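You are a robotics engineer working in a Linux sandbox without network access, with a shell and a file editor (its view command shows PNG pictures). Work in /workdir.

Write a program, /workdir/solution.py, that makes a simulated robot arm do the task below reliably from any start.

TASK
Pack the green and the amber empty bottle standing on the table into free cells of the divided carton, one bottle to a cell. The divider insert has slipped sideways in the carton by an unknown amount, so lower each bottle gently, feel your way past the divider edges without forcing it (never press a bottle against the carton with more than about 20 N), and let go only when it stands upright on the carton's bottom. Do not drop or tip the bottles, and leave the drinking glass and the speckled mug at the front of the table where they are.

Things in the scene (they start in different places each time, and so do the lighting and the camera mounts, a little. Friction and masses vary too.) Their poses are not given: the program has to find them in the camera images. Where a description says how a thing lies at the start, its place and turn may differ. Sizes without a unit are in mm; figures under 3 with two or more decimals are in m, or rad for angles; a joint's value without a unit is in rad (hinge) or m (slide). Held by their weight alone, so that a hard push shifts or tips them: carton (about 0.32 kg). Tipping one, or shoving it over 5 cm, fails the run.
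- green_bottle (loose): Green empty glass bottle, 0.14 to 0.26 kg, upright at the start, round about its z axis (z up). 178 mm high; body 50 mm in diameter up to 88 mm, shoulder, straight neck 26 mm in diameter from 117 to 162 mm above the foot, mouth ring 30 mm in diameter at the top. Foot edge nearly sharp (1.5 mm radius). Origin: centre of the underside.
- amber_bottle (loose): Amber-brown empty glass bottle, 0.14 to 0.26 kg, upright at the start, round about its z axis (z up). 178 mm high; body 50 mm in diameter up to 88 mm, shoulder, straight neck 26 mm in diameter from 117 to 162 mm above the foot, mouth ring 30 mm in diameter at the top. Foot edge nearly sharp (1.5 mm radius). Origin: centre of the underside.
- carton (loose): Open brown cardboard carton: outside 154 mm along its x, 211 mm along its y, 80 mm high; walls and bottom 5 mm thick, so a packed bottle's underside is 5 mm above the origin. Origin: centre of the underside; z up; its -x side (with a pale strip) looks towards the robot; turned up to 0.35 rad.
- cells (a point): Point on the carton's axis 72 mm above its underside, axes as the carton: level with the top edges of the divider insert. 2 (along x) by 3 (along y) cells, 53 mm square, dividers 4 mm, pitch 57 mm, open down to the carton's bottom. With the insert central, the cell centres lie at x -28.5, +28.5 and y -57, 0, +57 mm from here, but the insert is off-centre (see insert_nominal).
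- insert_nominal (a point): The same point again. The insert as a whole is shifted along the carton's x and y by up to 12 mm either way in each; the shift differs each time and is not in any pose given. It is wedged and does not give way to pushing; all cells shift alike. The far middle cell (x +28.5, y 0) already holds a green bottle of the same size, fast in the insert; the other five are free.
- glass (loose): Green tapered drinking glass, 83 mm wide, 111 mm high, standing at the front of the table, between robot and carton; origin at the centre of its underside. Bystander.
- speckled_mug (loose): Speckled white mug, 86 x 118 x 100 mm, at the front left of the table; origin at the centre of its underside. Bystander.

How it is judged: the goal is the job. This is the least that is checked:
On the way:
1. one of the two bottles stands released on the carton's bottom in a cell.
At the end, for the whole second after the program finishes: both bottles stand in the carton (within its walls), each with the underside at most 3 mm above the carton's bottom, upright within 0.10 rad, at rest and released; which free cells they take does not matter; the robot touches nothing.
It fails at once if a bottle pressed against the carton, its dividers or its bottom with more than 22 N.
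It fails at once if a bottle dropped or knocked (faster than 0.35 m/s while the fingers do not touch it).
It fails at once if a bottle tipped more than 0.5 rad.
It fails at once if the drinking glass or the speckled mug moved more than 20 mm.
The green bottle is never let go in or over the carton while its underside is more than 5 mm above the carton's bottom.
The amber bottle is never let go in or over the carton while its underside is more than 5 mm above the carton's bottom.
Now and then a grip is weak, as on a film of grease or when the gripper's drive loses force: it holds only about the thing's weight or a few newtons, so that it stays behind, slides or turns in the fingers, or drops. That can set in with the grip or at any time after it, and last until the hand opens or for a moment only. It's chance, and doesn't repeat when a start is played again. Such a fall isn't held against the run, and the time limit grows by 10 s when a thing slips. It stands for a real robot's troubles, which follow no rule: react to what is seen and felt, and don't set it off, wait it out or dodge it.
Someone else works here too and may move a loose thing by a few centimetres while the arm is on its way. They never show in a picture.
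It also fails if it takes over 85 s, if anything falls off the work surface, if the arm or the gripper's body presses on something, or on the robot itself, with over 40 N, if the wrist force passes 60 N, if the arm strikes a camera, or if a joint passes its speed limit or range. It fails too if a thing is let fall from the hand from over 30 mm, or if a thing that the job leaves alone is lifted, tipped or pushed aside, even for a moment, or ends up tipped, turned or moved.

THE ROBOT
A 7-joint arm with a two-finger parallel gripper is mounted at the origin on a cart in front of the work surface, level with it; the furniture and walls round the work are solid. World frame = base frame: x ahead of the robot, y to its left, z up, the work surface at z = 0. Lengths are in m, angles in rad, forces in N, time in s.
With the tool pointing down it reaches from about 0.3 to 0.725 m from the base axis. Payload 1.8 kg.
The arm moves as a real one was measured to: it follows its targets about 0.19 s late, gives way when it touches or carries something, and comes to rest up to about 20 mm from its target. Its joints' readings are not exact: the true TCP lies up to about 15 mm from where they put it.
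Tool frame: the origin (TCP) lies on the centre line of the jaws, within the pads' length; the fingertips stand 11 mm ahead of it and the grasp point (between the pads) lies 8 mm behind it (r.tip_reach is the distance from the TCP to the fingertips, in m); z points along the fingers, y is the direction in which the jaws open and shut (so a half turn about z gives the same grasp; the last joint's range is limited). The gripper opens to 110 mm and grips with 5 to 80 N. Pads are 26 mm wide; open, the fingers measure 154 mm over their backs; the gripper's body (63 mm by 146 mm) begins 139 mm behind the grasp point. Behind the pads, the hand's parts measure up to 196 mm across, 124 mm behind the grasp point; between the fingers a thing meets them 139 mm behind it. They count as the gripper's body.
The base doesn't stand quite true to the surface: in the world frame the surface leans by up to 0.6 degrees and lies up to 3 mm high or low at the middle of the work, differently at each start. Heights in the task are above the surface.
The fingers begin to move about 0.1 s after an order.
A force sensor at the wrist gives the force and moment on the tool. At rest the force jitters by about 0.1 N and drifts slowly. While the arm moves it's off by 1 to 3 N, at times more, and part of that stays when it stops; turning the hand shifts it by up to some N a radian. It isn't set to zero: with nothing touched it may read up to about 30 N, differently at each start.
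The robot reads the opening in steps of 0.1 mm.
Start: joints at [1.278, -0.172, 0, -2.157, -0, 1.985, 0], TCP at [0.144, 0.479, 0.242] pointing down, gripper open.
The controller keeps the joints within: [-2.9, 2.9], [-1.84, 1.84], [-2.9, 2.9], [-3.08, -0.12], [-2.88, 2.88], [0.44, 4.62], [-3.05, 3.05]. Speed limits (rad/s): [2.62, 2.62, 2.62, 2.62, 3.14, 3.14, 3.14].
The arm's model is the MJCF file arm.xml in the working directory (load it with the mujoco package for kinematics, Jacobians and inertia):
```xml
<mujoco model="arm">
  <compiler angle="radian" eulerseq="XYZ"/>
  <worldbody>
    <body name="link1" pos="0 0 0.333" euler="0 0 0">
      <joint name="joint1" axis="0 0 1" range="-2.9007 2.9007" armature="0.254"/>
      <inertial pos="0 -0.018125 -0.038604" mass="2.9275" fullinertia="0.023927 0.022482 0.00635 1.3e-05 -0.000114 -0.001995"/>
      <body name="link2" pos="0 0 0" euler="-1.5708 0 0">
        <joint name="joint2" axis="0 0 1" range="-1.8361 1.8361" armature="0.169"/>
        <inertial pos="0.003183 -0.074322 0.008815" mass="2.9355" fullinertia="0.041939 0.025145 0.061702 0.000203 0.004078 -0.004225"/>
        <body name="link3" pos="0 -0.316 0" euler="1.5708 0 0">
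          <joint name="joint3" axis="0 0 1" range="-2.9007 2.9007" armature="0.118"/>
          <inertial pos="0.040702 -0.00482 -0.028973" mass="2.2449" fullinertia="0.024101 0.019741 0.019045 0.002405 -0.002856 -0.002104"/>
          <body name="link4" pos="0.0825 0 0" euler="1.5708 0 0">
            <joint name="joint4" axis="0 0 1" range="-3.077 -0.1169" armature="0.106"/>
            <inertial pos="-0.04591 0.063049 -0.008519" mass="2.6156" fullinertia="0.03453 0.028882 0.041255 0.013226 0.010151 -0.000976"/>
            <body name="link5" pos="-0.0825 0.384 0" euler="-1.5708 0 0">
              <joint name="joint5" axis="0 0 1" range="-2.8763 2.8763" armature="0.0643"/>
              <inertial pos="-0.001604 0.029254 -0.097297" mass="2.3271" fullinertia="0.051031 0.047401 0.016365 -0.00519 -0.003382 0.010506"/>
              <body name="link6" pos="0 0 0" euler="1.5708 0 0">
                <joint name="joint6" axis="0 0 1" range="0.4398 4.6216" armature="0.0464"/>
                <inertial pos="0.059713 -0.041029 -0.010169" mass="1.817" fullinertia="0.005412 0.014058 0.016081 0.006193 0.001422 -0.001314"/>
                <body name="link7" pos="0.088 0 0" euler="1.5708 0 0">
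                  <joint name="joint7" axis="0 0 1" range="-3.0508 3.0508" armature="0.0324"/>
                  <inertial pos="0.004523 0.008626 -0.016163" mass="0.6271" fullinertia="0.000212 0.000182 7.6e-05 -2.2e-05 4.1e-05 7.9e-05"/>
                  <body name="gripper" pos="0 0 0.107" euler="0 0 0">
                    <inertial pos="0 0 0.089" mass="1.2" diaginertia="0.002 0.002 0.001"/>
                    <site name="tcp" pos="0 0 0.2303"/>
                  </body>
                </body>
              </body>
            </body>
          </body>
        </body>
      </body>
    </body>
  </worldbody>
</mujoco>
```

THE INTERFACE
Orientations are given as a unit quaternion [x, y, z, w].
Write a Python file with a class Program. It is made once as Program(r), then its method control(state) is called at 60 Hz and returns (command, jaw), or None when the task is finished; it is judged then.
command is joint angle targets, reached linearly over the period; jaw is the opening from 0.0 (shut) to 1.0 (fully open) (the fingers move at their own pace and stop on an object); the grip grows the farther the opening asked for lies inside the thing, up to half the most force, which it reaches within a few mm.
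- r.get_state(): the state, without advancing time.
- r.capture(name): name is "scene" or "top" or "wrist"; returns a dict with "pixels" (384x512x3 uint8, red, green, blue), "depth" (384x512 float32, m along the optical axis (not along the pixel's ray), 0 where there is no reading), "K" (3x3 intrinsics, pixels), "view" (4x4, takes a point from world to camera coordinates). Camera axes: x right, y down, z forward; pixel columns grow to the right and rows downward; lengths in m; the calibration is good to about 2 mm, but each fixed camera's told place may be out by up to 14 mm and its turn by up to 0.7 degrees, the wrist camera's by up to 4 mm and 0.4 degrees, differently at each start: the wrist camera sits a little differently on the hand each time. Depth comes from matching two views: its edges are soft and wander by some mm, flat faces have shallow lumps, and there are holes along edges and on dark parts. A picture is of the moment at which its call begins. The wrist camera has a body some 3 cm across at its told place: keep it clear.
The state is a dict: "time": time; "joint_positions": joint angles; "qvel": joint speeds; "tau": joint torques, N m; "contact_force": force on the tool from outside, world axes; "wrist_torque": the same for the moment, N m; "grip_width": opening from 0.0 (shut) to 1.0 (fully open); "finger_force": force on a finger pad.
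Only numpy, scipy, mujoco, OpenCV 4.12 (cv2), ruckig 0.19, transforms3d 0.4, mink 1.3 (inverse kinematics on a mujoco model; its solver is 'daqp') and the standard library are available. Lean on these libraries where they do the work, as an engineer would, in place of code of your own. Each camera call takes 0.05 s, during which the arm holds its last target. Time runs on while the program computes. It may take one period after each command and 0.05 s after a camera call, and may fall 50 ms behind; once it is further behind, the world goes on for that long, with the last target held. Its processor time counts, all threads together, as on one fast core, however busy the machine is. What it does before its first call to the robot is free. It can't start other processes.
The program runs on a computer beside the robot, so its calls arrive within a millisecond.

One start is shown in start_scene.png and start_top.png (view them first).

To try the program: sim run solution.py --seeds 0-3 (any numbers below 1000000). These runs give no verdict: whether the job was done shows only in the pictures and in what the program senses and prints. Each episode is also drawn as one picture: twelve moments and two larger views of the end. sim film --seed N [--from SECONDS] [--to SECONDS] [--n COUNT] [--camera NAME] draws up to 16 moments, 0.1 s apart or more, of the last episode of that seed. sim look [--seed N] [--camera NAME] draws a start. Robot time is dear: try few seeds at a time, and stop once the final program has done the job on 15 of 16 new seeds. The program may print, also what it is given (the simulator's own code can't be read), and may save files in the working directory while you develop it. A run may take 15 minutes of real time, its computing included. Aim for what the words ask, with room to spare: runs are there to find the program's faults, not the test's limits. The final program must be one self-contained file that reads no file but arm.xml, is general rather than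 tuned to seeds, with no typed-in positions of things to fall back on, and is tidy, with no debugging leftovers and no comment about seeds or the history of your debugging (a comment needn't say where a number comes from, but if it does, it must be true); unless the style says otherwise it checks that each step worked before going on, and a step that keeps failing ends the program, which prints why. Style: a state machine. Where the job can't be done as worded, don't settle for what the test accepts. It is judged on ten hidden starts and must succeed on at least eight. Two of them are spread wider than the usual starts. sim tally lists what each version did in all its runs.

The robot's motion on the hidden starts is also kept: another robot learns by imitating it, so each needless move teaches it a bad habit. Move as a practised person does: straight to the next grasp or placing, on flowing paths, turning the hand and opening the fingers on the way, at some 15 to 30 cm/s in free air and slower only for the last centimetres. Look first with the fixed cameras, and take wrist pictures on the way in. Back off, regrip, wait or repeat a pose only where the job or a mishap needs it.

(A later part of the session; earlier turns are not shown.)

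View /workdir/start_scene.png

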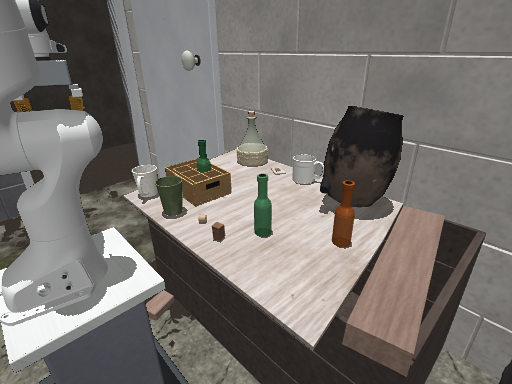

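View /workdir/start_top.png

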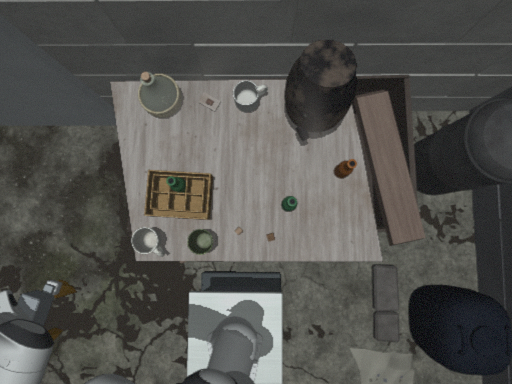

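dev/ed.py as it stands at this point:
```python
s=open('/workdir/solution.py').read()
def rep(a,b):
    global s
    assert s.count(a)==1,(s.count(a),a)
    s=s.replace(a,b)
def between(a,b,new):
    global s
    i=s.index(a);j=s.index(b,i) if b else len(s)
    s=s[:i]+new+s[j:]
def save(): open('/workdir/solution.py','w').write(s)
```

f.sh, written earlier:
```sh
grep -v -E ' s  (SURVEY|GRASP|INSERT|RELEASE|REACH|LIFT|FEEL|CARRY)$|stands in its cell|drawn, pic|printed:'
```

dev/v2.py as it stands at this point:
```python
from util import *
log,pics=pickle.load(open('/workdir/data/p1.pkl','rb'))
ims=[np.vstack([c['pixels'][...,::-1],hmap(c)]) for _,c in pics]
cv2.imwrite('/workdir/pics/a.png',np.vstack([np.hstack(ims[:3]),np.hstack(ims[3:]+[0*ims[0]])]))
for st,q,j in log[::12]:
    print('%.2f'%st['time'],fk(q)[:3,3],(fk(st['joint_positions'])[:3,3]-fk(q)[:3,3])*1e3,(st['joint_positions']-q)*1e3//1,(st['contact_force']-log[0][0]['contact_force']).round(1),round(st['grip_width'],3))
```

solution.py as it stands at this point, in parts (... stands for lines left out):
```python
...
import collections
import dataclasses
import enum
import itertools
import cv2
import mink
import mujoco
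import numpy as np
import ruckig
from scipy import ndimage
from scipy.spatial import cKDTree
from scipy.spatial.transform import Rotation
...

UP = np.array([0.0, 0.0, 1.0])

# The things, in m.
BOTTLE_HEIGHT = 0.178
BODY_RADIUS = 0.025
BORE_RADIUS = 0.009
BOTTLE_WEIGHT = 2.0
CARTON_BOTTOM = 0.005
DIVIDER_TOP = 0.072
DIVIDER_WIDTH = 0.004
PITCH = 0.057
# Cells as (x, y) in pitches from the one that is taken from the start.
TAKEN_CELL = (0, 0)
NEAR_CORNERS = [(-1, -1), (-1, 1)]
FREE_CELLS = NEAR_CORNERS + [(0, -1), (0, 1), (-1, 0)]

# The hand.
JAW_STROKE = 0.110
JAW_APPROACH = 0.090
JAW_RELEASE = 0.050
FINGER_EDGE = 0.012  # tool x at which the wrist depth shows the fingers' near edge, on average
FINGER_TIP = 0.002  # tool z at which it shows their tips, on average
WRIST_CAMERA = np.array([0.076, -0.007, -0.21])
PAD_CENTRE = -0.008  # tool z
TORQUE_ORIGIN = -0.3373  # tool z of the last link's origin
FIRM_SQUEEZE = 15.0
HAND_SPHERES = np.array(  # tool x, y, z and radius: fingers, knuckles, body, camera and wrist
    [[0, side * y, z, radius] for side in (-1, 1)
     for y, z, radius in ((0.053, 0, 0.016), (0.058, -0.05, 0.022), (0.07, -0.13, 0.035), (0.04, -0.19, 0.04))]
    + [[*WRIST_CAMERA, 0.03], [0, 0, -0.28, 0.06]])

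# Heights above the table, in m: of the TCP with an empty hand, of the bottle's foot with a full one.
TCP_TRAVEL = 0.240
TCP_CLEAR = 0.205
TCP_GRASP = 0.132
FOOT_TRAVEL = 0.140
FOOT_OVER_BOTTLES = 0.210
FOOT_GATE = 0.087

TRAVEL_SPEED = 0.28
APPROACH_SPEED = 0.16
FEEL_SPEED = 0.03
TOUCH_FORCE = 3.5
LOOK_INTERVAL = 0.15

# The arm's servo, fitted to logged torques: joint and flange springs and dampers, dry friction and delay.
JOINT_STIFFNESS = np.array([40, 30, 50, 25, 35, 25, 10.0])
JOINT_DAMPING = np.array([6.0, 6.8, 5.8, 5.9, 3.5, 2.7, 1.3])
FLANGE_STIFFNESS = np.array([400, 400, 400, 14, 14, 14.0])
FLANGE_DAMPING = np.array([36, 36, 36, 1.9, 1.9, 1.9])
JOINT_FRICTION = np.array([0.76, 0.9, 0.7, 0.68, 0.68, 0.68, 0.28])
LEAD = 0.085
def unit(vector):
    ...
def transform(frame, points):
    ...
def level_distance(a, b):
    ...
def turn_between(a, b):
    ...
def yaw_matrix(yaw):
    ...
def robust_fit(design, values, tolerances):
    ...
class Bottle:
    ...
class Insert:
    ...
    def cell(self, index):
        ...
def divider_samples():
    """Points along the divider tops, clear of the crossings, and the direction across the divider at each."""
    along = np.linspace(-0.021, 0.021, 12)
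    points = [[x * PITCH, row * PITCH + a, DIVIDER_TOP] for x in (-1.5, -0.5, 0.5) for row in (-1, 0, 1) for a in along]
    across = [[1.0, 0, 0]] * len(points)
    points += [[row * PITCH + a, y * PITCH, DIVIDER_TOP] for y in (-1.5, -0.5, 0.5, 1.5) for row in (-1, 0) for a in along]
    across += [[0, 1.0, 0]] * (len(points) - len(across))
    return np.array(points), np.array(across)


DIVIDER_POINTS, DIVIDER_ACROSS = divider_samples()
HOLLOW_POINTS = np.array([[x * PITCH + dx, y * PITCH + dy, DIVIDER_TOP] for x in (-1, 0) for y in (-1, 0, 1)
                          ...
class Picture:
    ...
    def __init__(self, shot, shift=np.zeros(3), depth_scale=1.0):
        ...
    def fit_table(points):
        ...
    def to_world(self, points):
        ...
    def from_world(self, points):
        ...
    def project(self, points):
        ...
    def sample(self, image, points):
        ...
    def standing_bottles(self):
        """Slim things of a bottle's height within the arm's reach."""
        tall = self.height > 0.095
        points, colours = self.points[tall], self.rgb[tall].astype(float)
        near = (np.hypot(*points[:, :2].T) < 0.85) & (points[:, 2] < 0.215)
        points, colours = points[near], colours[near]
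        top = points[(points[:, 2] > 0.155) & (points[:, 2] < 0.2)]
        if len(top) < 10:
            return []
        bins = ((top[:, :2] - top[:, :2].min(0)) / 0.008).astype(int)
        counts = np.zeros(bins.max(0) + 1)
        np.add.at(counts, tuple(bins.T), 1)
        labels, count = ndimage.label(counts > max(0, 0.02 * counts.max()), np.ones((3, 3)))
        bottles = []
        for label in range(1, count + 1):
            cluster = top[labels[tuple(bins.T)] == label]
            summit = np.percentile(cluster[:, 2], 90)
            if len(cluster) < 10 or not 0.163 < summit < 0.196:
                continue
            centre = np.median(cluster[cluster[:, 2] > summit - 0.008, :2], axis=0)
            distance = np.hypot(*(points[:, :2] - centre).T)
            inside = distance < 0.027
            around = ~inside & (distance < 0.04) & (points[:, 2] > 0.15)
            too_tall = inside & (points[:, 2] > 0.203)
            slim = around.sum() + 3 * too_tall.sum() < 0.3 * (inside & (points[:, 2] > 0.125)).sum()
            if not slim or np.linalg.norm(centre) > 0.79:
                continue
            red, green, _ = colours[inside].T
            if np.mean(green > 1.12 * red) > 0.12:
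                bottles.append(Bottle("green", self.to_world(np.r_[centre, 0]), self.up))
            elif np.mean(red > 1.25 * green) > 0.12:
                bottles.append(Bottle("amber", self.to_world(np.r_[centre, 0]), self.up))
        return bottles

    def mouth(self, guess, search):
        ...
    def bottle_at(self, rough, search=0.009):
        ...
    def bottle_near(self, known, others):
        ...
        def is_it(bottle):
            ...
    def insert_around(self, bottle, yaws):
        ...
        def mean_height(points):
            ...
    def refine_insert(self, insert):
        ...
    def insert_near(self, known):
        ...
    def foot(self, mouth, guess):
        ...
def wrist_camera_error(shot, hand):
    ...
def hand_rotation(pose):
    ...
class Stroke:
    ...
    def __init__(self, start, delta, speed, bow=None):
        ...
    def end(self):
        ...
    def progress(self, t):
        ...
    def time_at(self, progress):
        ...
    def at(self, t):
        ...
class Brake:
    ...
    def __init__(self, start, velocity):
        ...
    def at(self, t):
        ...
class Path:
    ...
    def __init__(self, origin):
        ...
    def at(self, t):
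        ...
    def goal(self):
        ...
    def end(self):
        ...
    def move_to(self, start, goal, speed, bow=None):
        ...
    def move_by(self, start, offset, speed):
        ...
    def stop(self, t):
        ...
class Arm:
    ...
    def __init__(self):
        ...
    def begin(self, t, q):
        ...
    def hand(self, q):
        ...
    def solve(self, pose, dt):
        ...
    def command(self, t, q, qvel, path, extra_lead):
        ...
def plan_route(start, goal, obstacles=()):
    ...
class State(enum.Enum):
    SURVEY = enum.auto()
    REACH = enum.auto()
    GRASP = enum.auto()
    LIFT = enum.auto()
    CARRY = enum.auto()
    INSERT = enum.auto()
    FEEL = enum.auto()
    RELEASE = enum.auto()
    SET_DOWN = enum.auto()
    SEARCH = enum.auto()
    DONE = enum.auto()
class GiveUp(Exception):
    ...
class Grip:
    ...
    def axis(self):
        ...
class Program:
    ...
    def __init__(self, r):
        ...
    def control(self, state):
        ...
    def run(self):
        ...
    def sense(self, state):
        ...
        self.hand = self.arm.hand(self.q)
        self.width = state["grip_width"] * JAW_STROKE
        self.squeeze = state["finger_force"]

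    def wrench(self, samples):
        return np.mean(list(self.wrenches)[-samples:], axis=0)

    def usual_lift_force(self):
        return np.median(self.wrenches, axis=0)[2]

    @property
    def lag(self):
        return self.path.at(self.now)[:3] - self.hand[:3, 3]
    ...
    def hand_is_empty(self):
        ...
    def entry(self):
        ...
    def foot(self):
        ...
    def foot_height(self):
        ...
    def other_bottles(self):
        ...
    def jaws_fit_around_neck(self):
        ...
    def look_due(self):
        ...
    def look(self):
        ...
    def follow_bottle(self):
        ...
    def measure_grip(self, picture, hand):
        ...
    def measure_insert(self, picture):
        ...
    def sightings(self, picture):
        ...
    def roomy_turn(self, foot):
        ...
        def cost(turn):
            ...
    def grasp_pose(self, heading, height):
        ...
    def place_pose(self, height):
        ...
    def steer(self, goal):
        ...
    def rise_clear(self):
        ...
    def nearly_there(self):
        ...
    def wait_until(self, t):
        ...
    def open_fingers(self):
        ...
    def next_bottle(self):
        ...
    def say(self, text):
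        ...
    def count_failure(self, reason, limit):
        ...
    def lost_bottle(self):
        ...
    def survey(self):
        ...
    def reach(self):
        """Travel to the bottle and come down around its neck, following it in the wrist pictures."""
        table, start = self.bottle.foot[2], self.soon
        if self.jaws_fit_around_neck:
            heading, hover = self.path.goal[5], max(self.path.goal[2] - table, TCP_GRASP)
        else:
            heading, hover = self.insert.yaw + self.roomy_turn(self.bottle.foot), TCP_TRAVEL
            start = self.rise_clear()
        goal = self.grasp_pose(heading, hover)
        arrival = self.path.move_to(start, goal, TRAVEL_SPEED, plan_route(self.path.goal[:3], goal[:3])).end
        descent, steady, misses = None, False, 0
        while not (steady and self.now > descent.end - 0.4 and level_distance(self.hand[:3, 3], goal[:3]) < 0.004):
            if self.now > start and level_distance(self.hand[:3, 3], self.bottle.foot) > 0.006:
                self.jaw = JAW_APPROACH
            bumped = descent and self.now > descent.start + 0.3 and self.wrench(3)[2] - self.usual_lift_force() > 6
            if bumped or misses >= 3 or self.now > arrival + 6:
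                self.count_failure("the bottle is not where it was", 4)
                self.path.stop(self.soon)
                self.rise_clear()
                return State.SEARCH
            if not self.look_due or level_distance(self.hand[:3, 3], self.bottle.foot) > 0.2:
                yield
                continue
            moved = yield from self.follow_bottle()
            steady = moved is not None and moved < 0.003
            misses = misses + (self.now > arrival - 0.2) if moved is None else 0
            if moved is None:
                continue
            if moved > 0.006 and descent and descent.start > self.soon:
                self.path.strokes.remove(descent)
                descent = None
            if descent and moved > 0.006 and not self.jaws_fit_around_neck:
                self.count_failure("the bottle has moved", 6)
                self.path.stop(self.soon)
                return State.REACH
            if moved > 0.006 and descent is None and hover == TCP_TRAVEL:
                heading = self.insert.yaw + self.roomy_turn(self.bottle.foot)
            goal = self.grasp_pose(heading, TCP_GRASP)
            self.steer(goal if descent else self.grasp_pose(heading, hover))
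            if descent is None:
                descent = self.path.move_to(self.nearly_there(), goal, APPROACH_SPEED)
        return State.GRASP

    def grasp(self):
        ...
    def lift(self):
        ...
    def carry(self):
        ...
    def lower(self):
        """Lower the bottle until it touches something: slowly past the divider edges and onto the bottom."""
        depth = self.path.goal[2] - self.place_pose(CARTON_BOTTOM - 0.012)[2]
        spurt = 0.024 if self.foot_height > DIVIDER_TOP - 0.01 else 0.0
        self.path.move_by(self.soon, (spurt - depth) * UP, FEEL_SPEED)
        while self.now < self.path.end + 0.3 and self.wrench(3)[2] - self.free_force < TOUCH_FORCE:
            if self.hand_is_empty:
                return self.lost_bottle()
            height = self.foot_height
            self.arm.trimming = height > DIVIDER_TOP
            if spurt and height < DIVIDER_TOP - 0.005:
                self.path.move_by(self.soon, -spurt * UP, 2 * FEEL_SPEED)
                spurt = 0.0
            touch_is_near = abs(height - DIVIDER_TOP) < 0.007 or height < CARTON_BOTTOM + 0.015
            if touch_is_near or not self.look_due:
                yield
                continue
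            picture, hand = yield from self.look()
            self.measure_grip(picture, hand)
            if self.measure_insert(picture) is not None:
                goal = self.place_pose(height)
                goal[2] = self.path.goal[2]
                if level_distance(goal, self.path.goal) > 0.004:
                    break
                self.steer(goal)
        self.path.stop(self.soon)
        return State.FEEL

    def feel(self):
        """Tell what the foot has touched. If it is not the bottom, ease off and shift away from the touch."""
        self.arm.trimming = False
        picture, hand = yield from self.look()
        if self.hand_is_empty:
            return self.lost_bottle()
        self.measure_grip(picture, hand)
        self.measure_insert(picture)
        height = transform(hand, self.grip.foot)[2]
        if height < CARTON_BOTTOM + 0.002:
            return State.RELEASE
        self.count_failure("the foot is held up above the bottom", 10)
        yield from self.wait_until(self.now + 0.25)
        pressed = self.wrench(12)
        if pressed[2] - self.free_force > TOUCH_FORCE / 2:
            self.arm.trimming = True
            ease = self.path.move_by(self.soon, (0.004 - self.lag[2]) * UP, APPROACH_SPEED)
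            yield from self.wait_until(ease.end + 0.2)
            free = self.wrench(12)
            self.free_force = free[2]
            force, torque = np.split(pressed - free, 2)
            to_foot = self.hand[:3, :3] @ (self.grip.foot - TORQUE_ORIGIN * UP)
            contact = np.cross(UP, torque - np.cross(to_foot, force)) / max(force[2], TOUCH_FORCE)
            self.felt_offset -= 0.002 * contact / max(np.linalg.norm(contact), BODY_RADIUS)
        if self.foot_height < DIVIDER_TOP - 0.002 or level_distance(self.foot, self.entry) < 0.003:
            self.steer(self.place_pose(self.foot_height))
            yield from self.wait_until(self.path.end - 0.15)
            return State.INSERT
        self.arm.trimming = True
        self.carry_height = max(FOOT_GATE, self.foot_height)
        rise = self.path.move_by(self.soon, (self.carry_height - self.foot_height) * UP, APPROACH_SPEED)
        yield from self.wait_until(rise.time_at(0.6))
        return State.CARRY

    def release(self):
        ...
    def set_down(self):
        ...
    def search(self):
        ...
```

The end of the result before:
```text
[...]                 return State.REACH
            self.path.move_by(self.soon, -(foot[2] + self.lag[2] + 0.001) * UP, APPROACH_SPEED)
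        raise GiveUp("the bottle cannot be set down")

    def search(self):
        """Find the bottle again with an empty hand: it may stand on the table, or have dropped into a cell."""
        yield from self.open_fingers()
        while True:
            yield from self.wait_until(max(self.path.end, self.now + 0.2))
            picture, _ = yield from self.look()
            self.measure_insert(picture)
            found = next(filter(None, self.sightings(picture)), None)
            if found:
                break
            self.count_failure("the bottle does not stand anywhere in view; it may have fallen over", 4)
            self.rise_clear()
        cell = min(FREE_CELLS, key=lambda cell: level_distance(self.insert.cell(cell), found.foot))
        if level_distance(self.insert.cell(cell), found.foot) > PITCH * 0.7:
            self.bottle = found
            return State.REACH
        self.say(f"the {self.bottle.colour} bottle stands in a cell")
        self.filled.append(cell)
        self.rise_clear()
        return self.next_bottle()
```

```bash
cd /workdir/dev; cat > edit8.py <<'E'
import ed
from ed import *
rep('PAD_CENTRE = -0.008  # tool z\n','')
rep('BOTTLE_WEIGHT = 2.0\n','BOTTLE_WEIGHT = 2.0  # N, roughly\n')
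rep("FINGER_EDGE = 0.012  # tool x at which the wrist depth shows the fingers' near edge, on average","FINGER_EDGE = 0.012  # tool x at which a true-mounted wrist camera sees the fingers' near edge")
rep("FINGER_TIP = 0.002  # tool z at which it shows their tips, on average","FINGER_TIP = 0.002  # tool z at which it sees them end")
rep("WRIST_CAMERA = np.array([0.076, -0.007, -0.21])","WRIST_CAMERA = np.array([0.076, -0.007, -0.21])  # in the tool frame")
rep("# tool z of the last link's origin","# tool z of the last link's origin, about which the wrist torque is taken")
rep("FIRM_SQUEEZE = 15.0","FIRM_SQUEEZE = 15.0  # N on a pad")
rep("TRAVEL_SPEED = 0.28","# Speeds in m/s, force in N, time in s.\nTRAVEL_SPEED = 0.28")
between('    points = [[x * PITCH, row','    return np.array(points), np','''    lengthwise = [[x * PITCH, row * PITCH + a, DIVIDER_TOP]
                  for x in (-1.5, -0.5, 0.5) for row in (-1, 0, 1) for a in along]
    crosswise = [[row * PITCH + a, y * PITCH, DIVIDER_TOP]
                 for y in (-1.5, -0.5, 0.5, 1.5) for row in (-1, 0) for a in along]
    across = [[1.0, 0, 0]] * len(lengthwise) + [[0, 1.0, 0]] * len(crosswise)
''')
rep('return np.array(points), np.array(across)','return np.array(lengthwise + crosswise), np.array(across)')
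rep('counts > max(0, 0.02 * counts.max())','counts > 0.02 * counts.max()')
rep('''            misses = misses + (self.now > arrival - 0.2) if moved is None else 0
            if moved is None:
                continue
''','''            if moved is None:
                misses += self.now > arrival - 0.2  # the fingers may hide the bottle until the hand is above it
                continue
            misses = 0
''')
rep('''        spurt = 0.024 if self.foot_height > DIVIDER_TOP - 0.01 else 0.0
''','''        spurt = 0.024 if self.foot_height > DIVIDER_TOP - 0.01 else 0.0  # taken faster, once inside the cell
''')
rep('''            contact = np.cross(UP,''','''            # The moment about the foot's centre tells on which side of it the divider lies.
            contact = np.cross(UP,''')
ed.s=ed.s.replace('usual_lift_force','usual_upward_force')
save()
E
python3 edit8.py; cd ..; awk 'length>120' solution.py; sim run solution.py --seeds 100-107 | dev/f.sh; ls -t pics | head -8
```

```text
seed 100: ran (23.15 s, 0.35 s of it while the program computed)
  peaks (forces smoothed over 0.04 s; joint_speed as a share of its limit): {'wrist_N': 4.61, 'joint_speed': 0.36}
     21.13 s  both bottles are packed
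seed 101: ran (23.46 s, 0.24 s of it while the program computed)
  peaks (forces smoothed over 0.04 s; joint_speed as a share of its limit): {'wrist_N': 4.5, 'joint_speed': 0.31}
     14.18 s  the grip is weak
     14.18 s  SET_DOWN
     21.44 s  both bottles are packed
seed 102: ran (20.72 s, 0.44 s of it while the program computed)
  peaks (forces smoothed over 0.04 s; joint_speed as a share of its limit): {'wrist_N': 3.94, 'joint_speed': 0.3}; upsets: ['green_bottle was moved 26 mm at 3.3 s']
     18.71 s  both bottles are packed
seed 103: ran (21.75 s, 0.37 s of it while the program computed)
  peaks (forces smoothed over 0.04 s; joint_speed as a share of its limit): {'wrist_N': 4.64, 'joint_speed': 0.3}; upsets: ['green_bottle was moved 18 mm at 12.2 s']
     19.73 s  both bottles are packed
seed 104: ran (20.57 s, 0.14 s of it while the program computed)
  peaks (forces smoothed over 0.04 s; joint_speed as a share of its limit): {'wrist_N': 4.23, 'joint_speed': 0.32}
     18.56 s  both bottles are packed
seed 105: ran (21.3 s)
  peaks (forces smoothed over 0.04 s; joint_speed as a share of its limit): {'wrist_N': 4.16, 'joint_speed': 0.3}; upsets: ['green_bottle was moved 29 mm at 3.2 s']
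     19.28 s  both bottles are packed
seed 106: ran (21.68 s)
  peaks (forces smoothed over 0.04 s; joint_speed as a share of its limit): {'wrist_N': 3.96, 'joint_speed': 0.3}
     19.67 s  both bottles are packed
seed 107: ran (20.35 s)
  peaks (forces smoothed over 0.04 s; joint_speed as a share of its limit): {'wrist_N': 4.48, 'joint_speed': 0.29}
     18.33 s  both bottles are packed
8 run
film_46_107.png
film_46_106.png
film_46_105.png
film_46_104.png
film_46_103.png
film_46_102.png
film_46_101.png
film_46_100.png
```

```bash
cd /workdir; cat > dev/ends.py <<'E'
import cv2,sys,glob,os,numpy as np
ims=[]
for s in sys.argv[1:]:
    f=max(glob.glob(f'/workdir/pics/film_*_{s}.png'),key=os.path.getmtime);i=cv2.imread(f)
    a=np.hstack([cv2.resize(i[60:200,50:250],(280,196)),cv2.resize(i[510:650,950:1150],(280,196))]);b=cv2.resize(i[675:],(560,210));a=np.vstack([a,b]);cv2.putText(a,s,(5,20),0,.7,(0,255,255),2);ims.append(a)
ims+=[0*ims[0]]*(-len(ims)%3)
cv2.imwrite('/workdir/pics/a.png',np.vstack([np.hstack(ims[i:i+3]) for i in range(0,len(ims),3)]))
E
python3 dev/ends.py 100 101 102 103 104 105 106 107
```

View /workdir/pics/a.png

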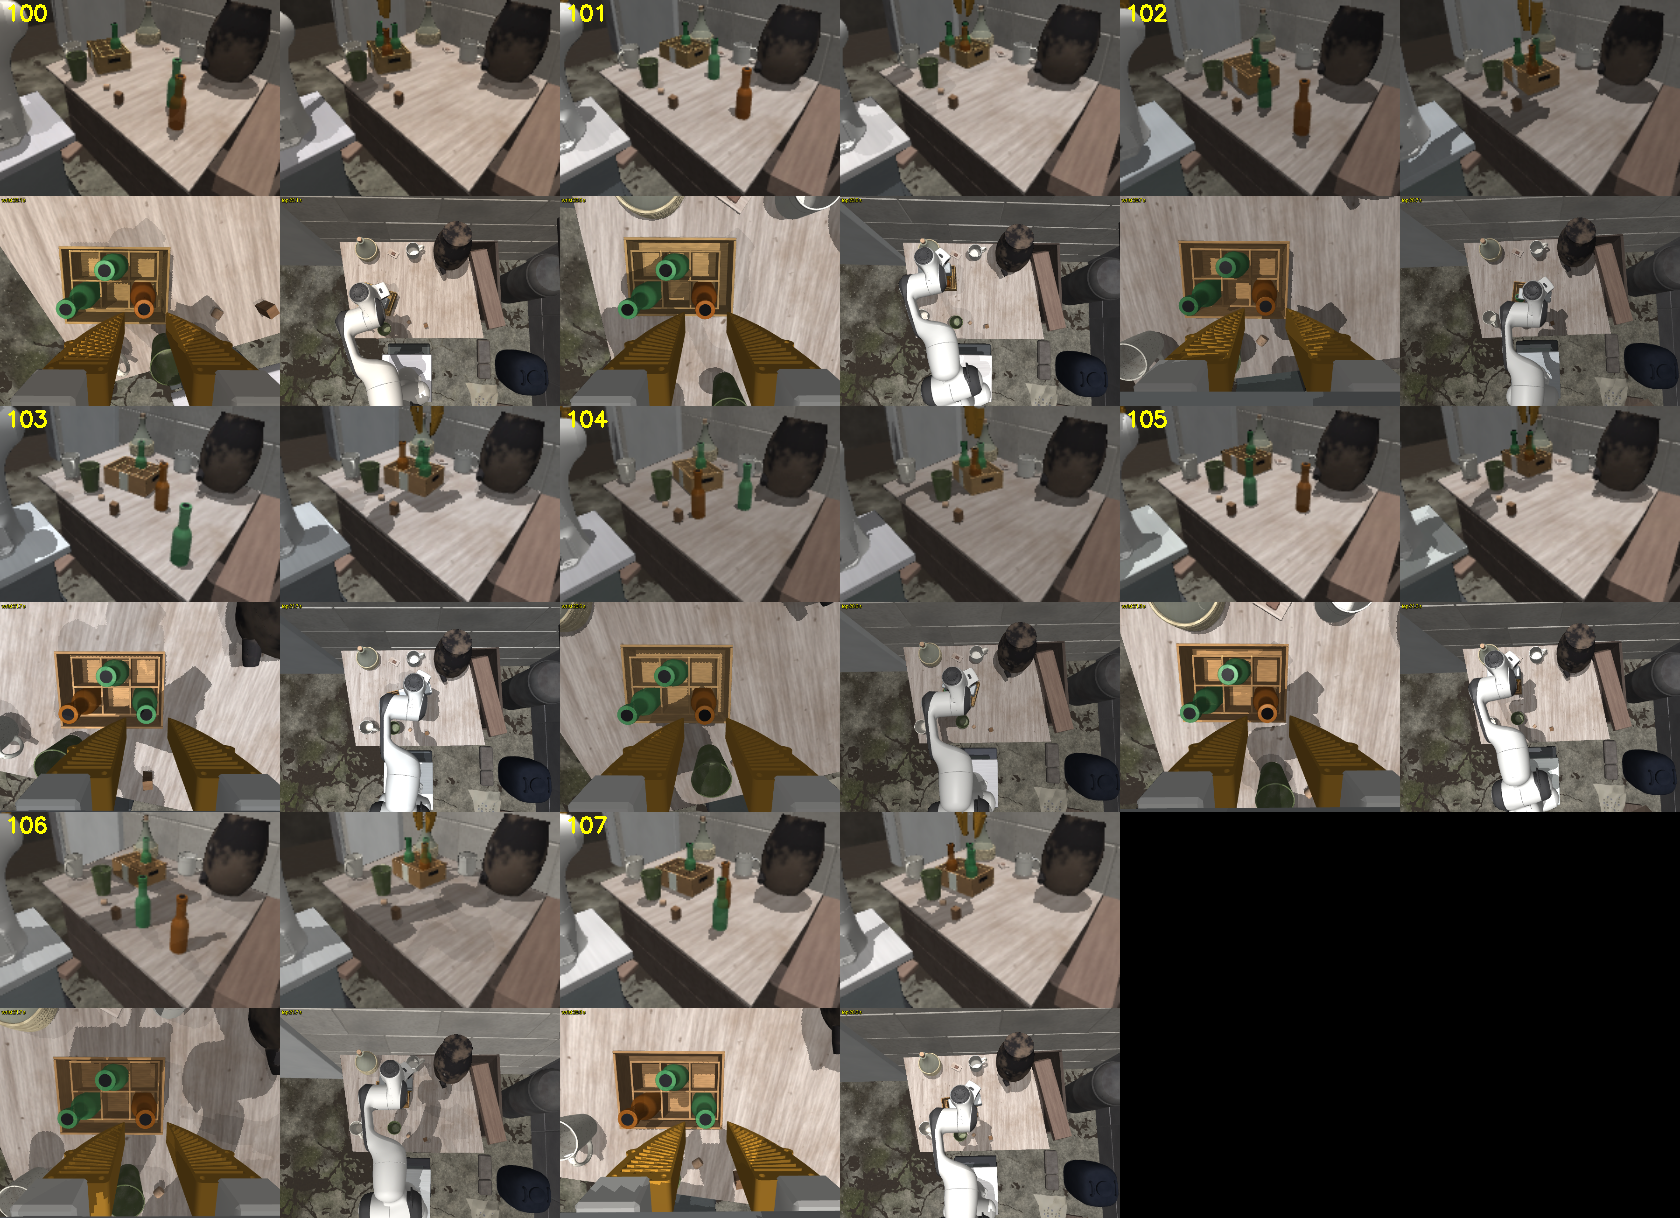

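```bash
cd /workdir; sim run solution.py --seeds 108-115 | dev/f.sh; python3 dev/ends.py 108 109 110 111 112 113 114 115; sim tally | tail -25
```

View /workdir/pics/a.png

```text
seed 108: ran (20.88 s)
  peaks (forces smoothed over 0.04 s; joint_speed as a share of its limit): {'wrist_N': 4.52, 'joint_speed': 0.3}; upsets: ['green_bottle was moved 27 mm at 3.4 s']
     18.87 s  both bottles are packed
seed 109: ran (20.94 s, 0.09 s of it while the program computed)
  peaks (forces smoothed over 0.04 s; joint_speed as a share of its limit): {'wrist_N': 4.44, 'joint_speed': 0.27}
     18.93 s  both bottles are packed
seed 110: ran (22.33 s, 0.2 s of it while the program computed)
  peaks (forces smoothed over 0.04 s; joint_speed as a share of its limit): {'wrist_N': 4.14, 'joint_speed': 0.32}
     20.32 s  both bottles are packed
seed 111: ran (20.67 s, 0.07 s of it while the program computed)
  peaks (forces smoothed over 0.04 s; joint_speed as a share of its limit): {'wrist_N': 4.33, 'joint_speed': 0.29}
     18.65 s  both bottles are packed
seed 112: ran (21.38 s)
  peaks (forces smoothed over 0.04 s; joint_speed as a share of its limit): {'wrist_N': 4.68, 'joint_speed': 0.31}
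     19.37 s  both bottles are packed
seed 113: ran (19.77 s)
  peaks (forces smoothed over 0.04 s; joint_speed as a share of its limit): {'wrist_N': 4.24, 'joint_speed': 0.28}
     17.75 s  both bottles are packed
seed 114: ran (21.02 s)
  peaks (forces smoothed over 0.04 s; joint_speed as a share of its limit): {'wrist_N': 4.0, 'joint_speed': 0.28}
     19.00 s  both bottles are packed
seed 115: ran (22.57 s, 0.06 s of it while the program computed)
  peaks (forces smoothed over 0.04 s; joint_speed as a share of its limit): {'wrist_N': 4.08, 'joint_speed': 0.42}
     20.56 s  both bottles are packed
8 run
versions 1-2: 9 runs
version 3, dev/logged.py: 1 runs, on seeds 0; peak wrist force 5 N, highest fall 0 mm, largest shift of a thing to be left alone 0 mm
version 4, dev/logged.py: 6 runs, on seeds 1-6; peak wrist force 8 N, highest fall 0 mm, largest shift of a thing to be left alone 0 mm
version 5, dev/logged.py: 4 runs, on seeds 7-10; peak wrist force 5 N, highest fall 0 mm, largest shift of a thing to be left alone 0 mm
version 6, dev/logged.py: 6 runs, on seeds 8-13; peak wrist force 6 N, highest fall 0 mm, largest shift of a thing to be left alone 0 mm
version 7, dev/logged.py: 3 runs, on seeds 14-16; peak wrist force 5 N, highest fall 0 mm, largest shift of a thing to be left alone 0 mm
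version 8, dev/logged.py: 3 runs, on seeds 15-17; peak wrist force 5 N, highest fall 0 mm, largest shift of a thing to be left alone 0 mm
version 9, dev/logged.py: 1 runs, on seeds 18; peak wrist force 7 N, highest fall 2 mm, largest shift of a thing to be left alone 0 mm
version 10, dev/logged.py: 1 runs, on seeds 19; peak wrist force 4 N, highest fall 94 mm, largest shift of a thing to be left alone 0 mm
version 11, dev/logged.py: 1 runs, on seeds 20; peak wrist force 4 N, highest fall 56 mm, largest shift of a thing to be left alone 0 mm
version 12, dev/logged.py: 2 runs, on seeds 21-22; peak wrist force 4 N, highest fall 0 mm, largest shift of a thing to be left alone 0 mm
version 13, dev/logged.py: 1 runs, on seeds 23; peak wrist force 5 N, highest fall 0 mm, largest shift of a thing to be left alone 0 mm
version 14, solution.py as it stands: 16 runs, on seeds 100-115; peak wrist force 5 N, highest fall 0 mm, largest shift of a thing to be left alone 0 mm
```

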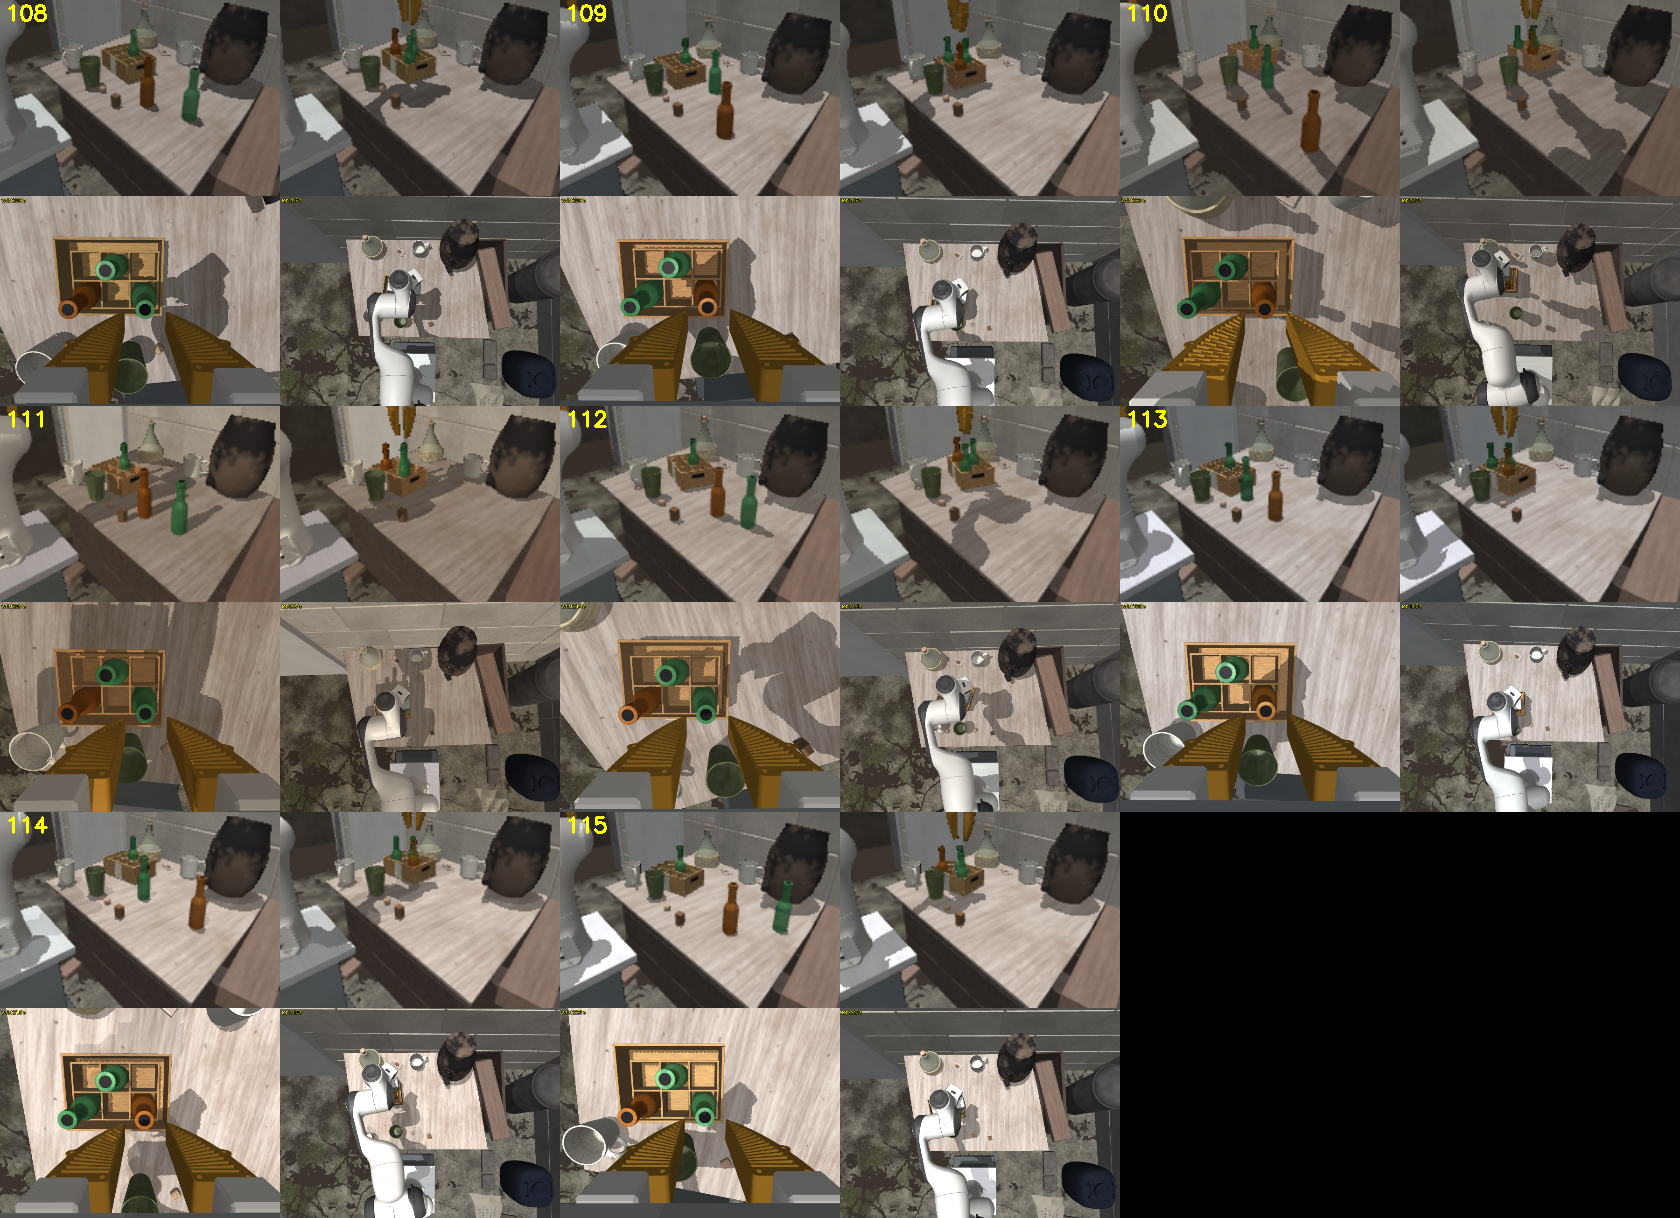

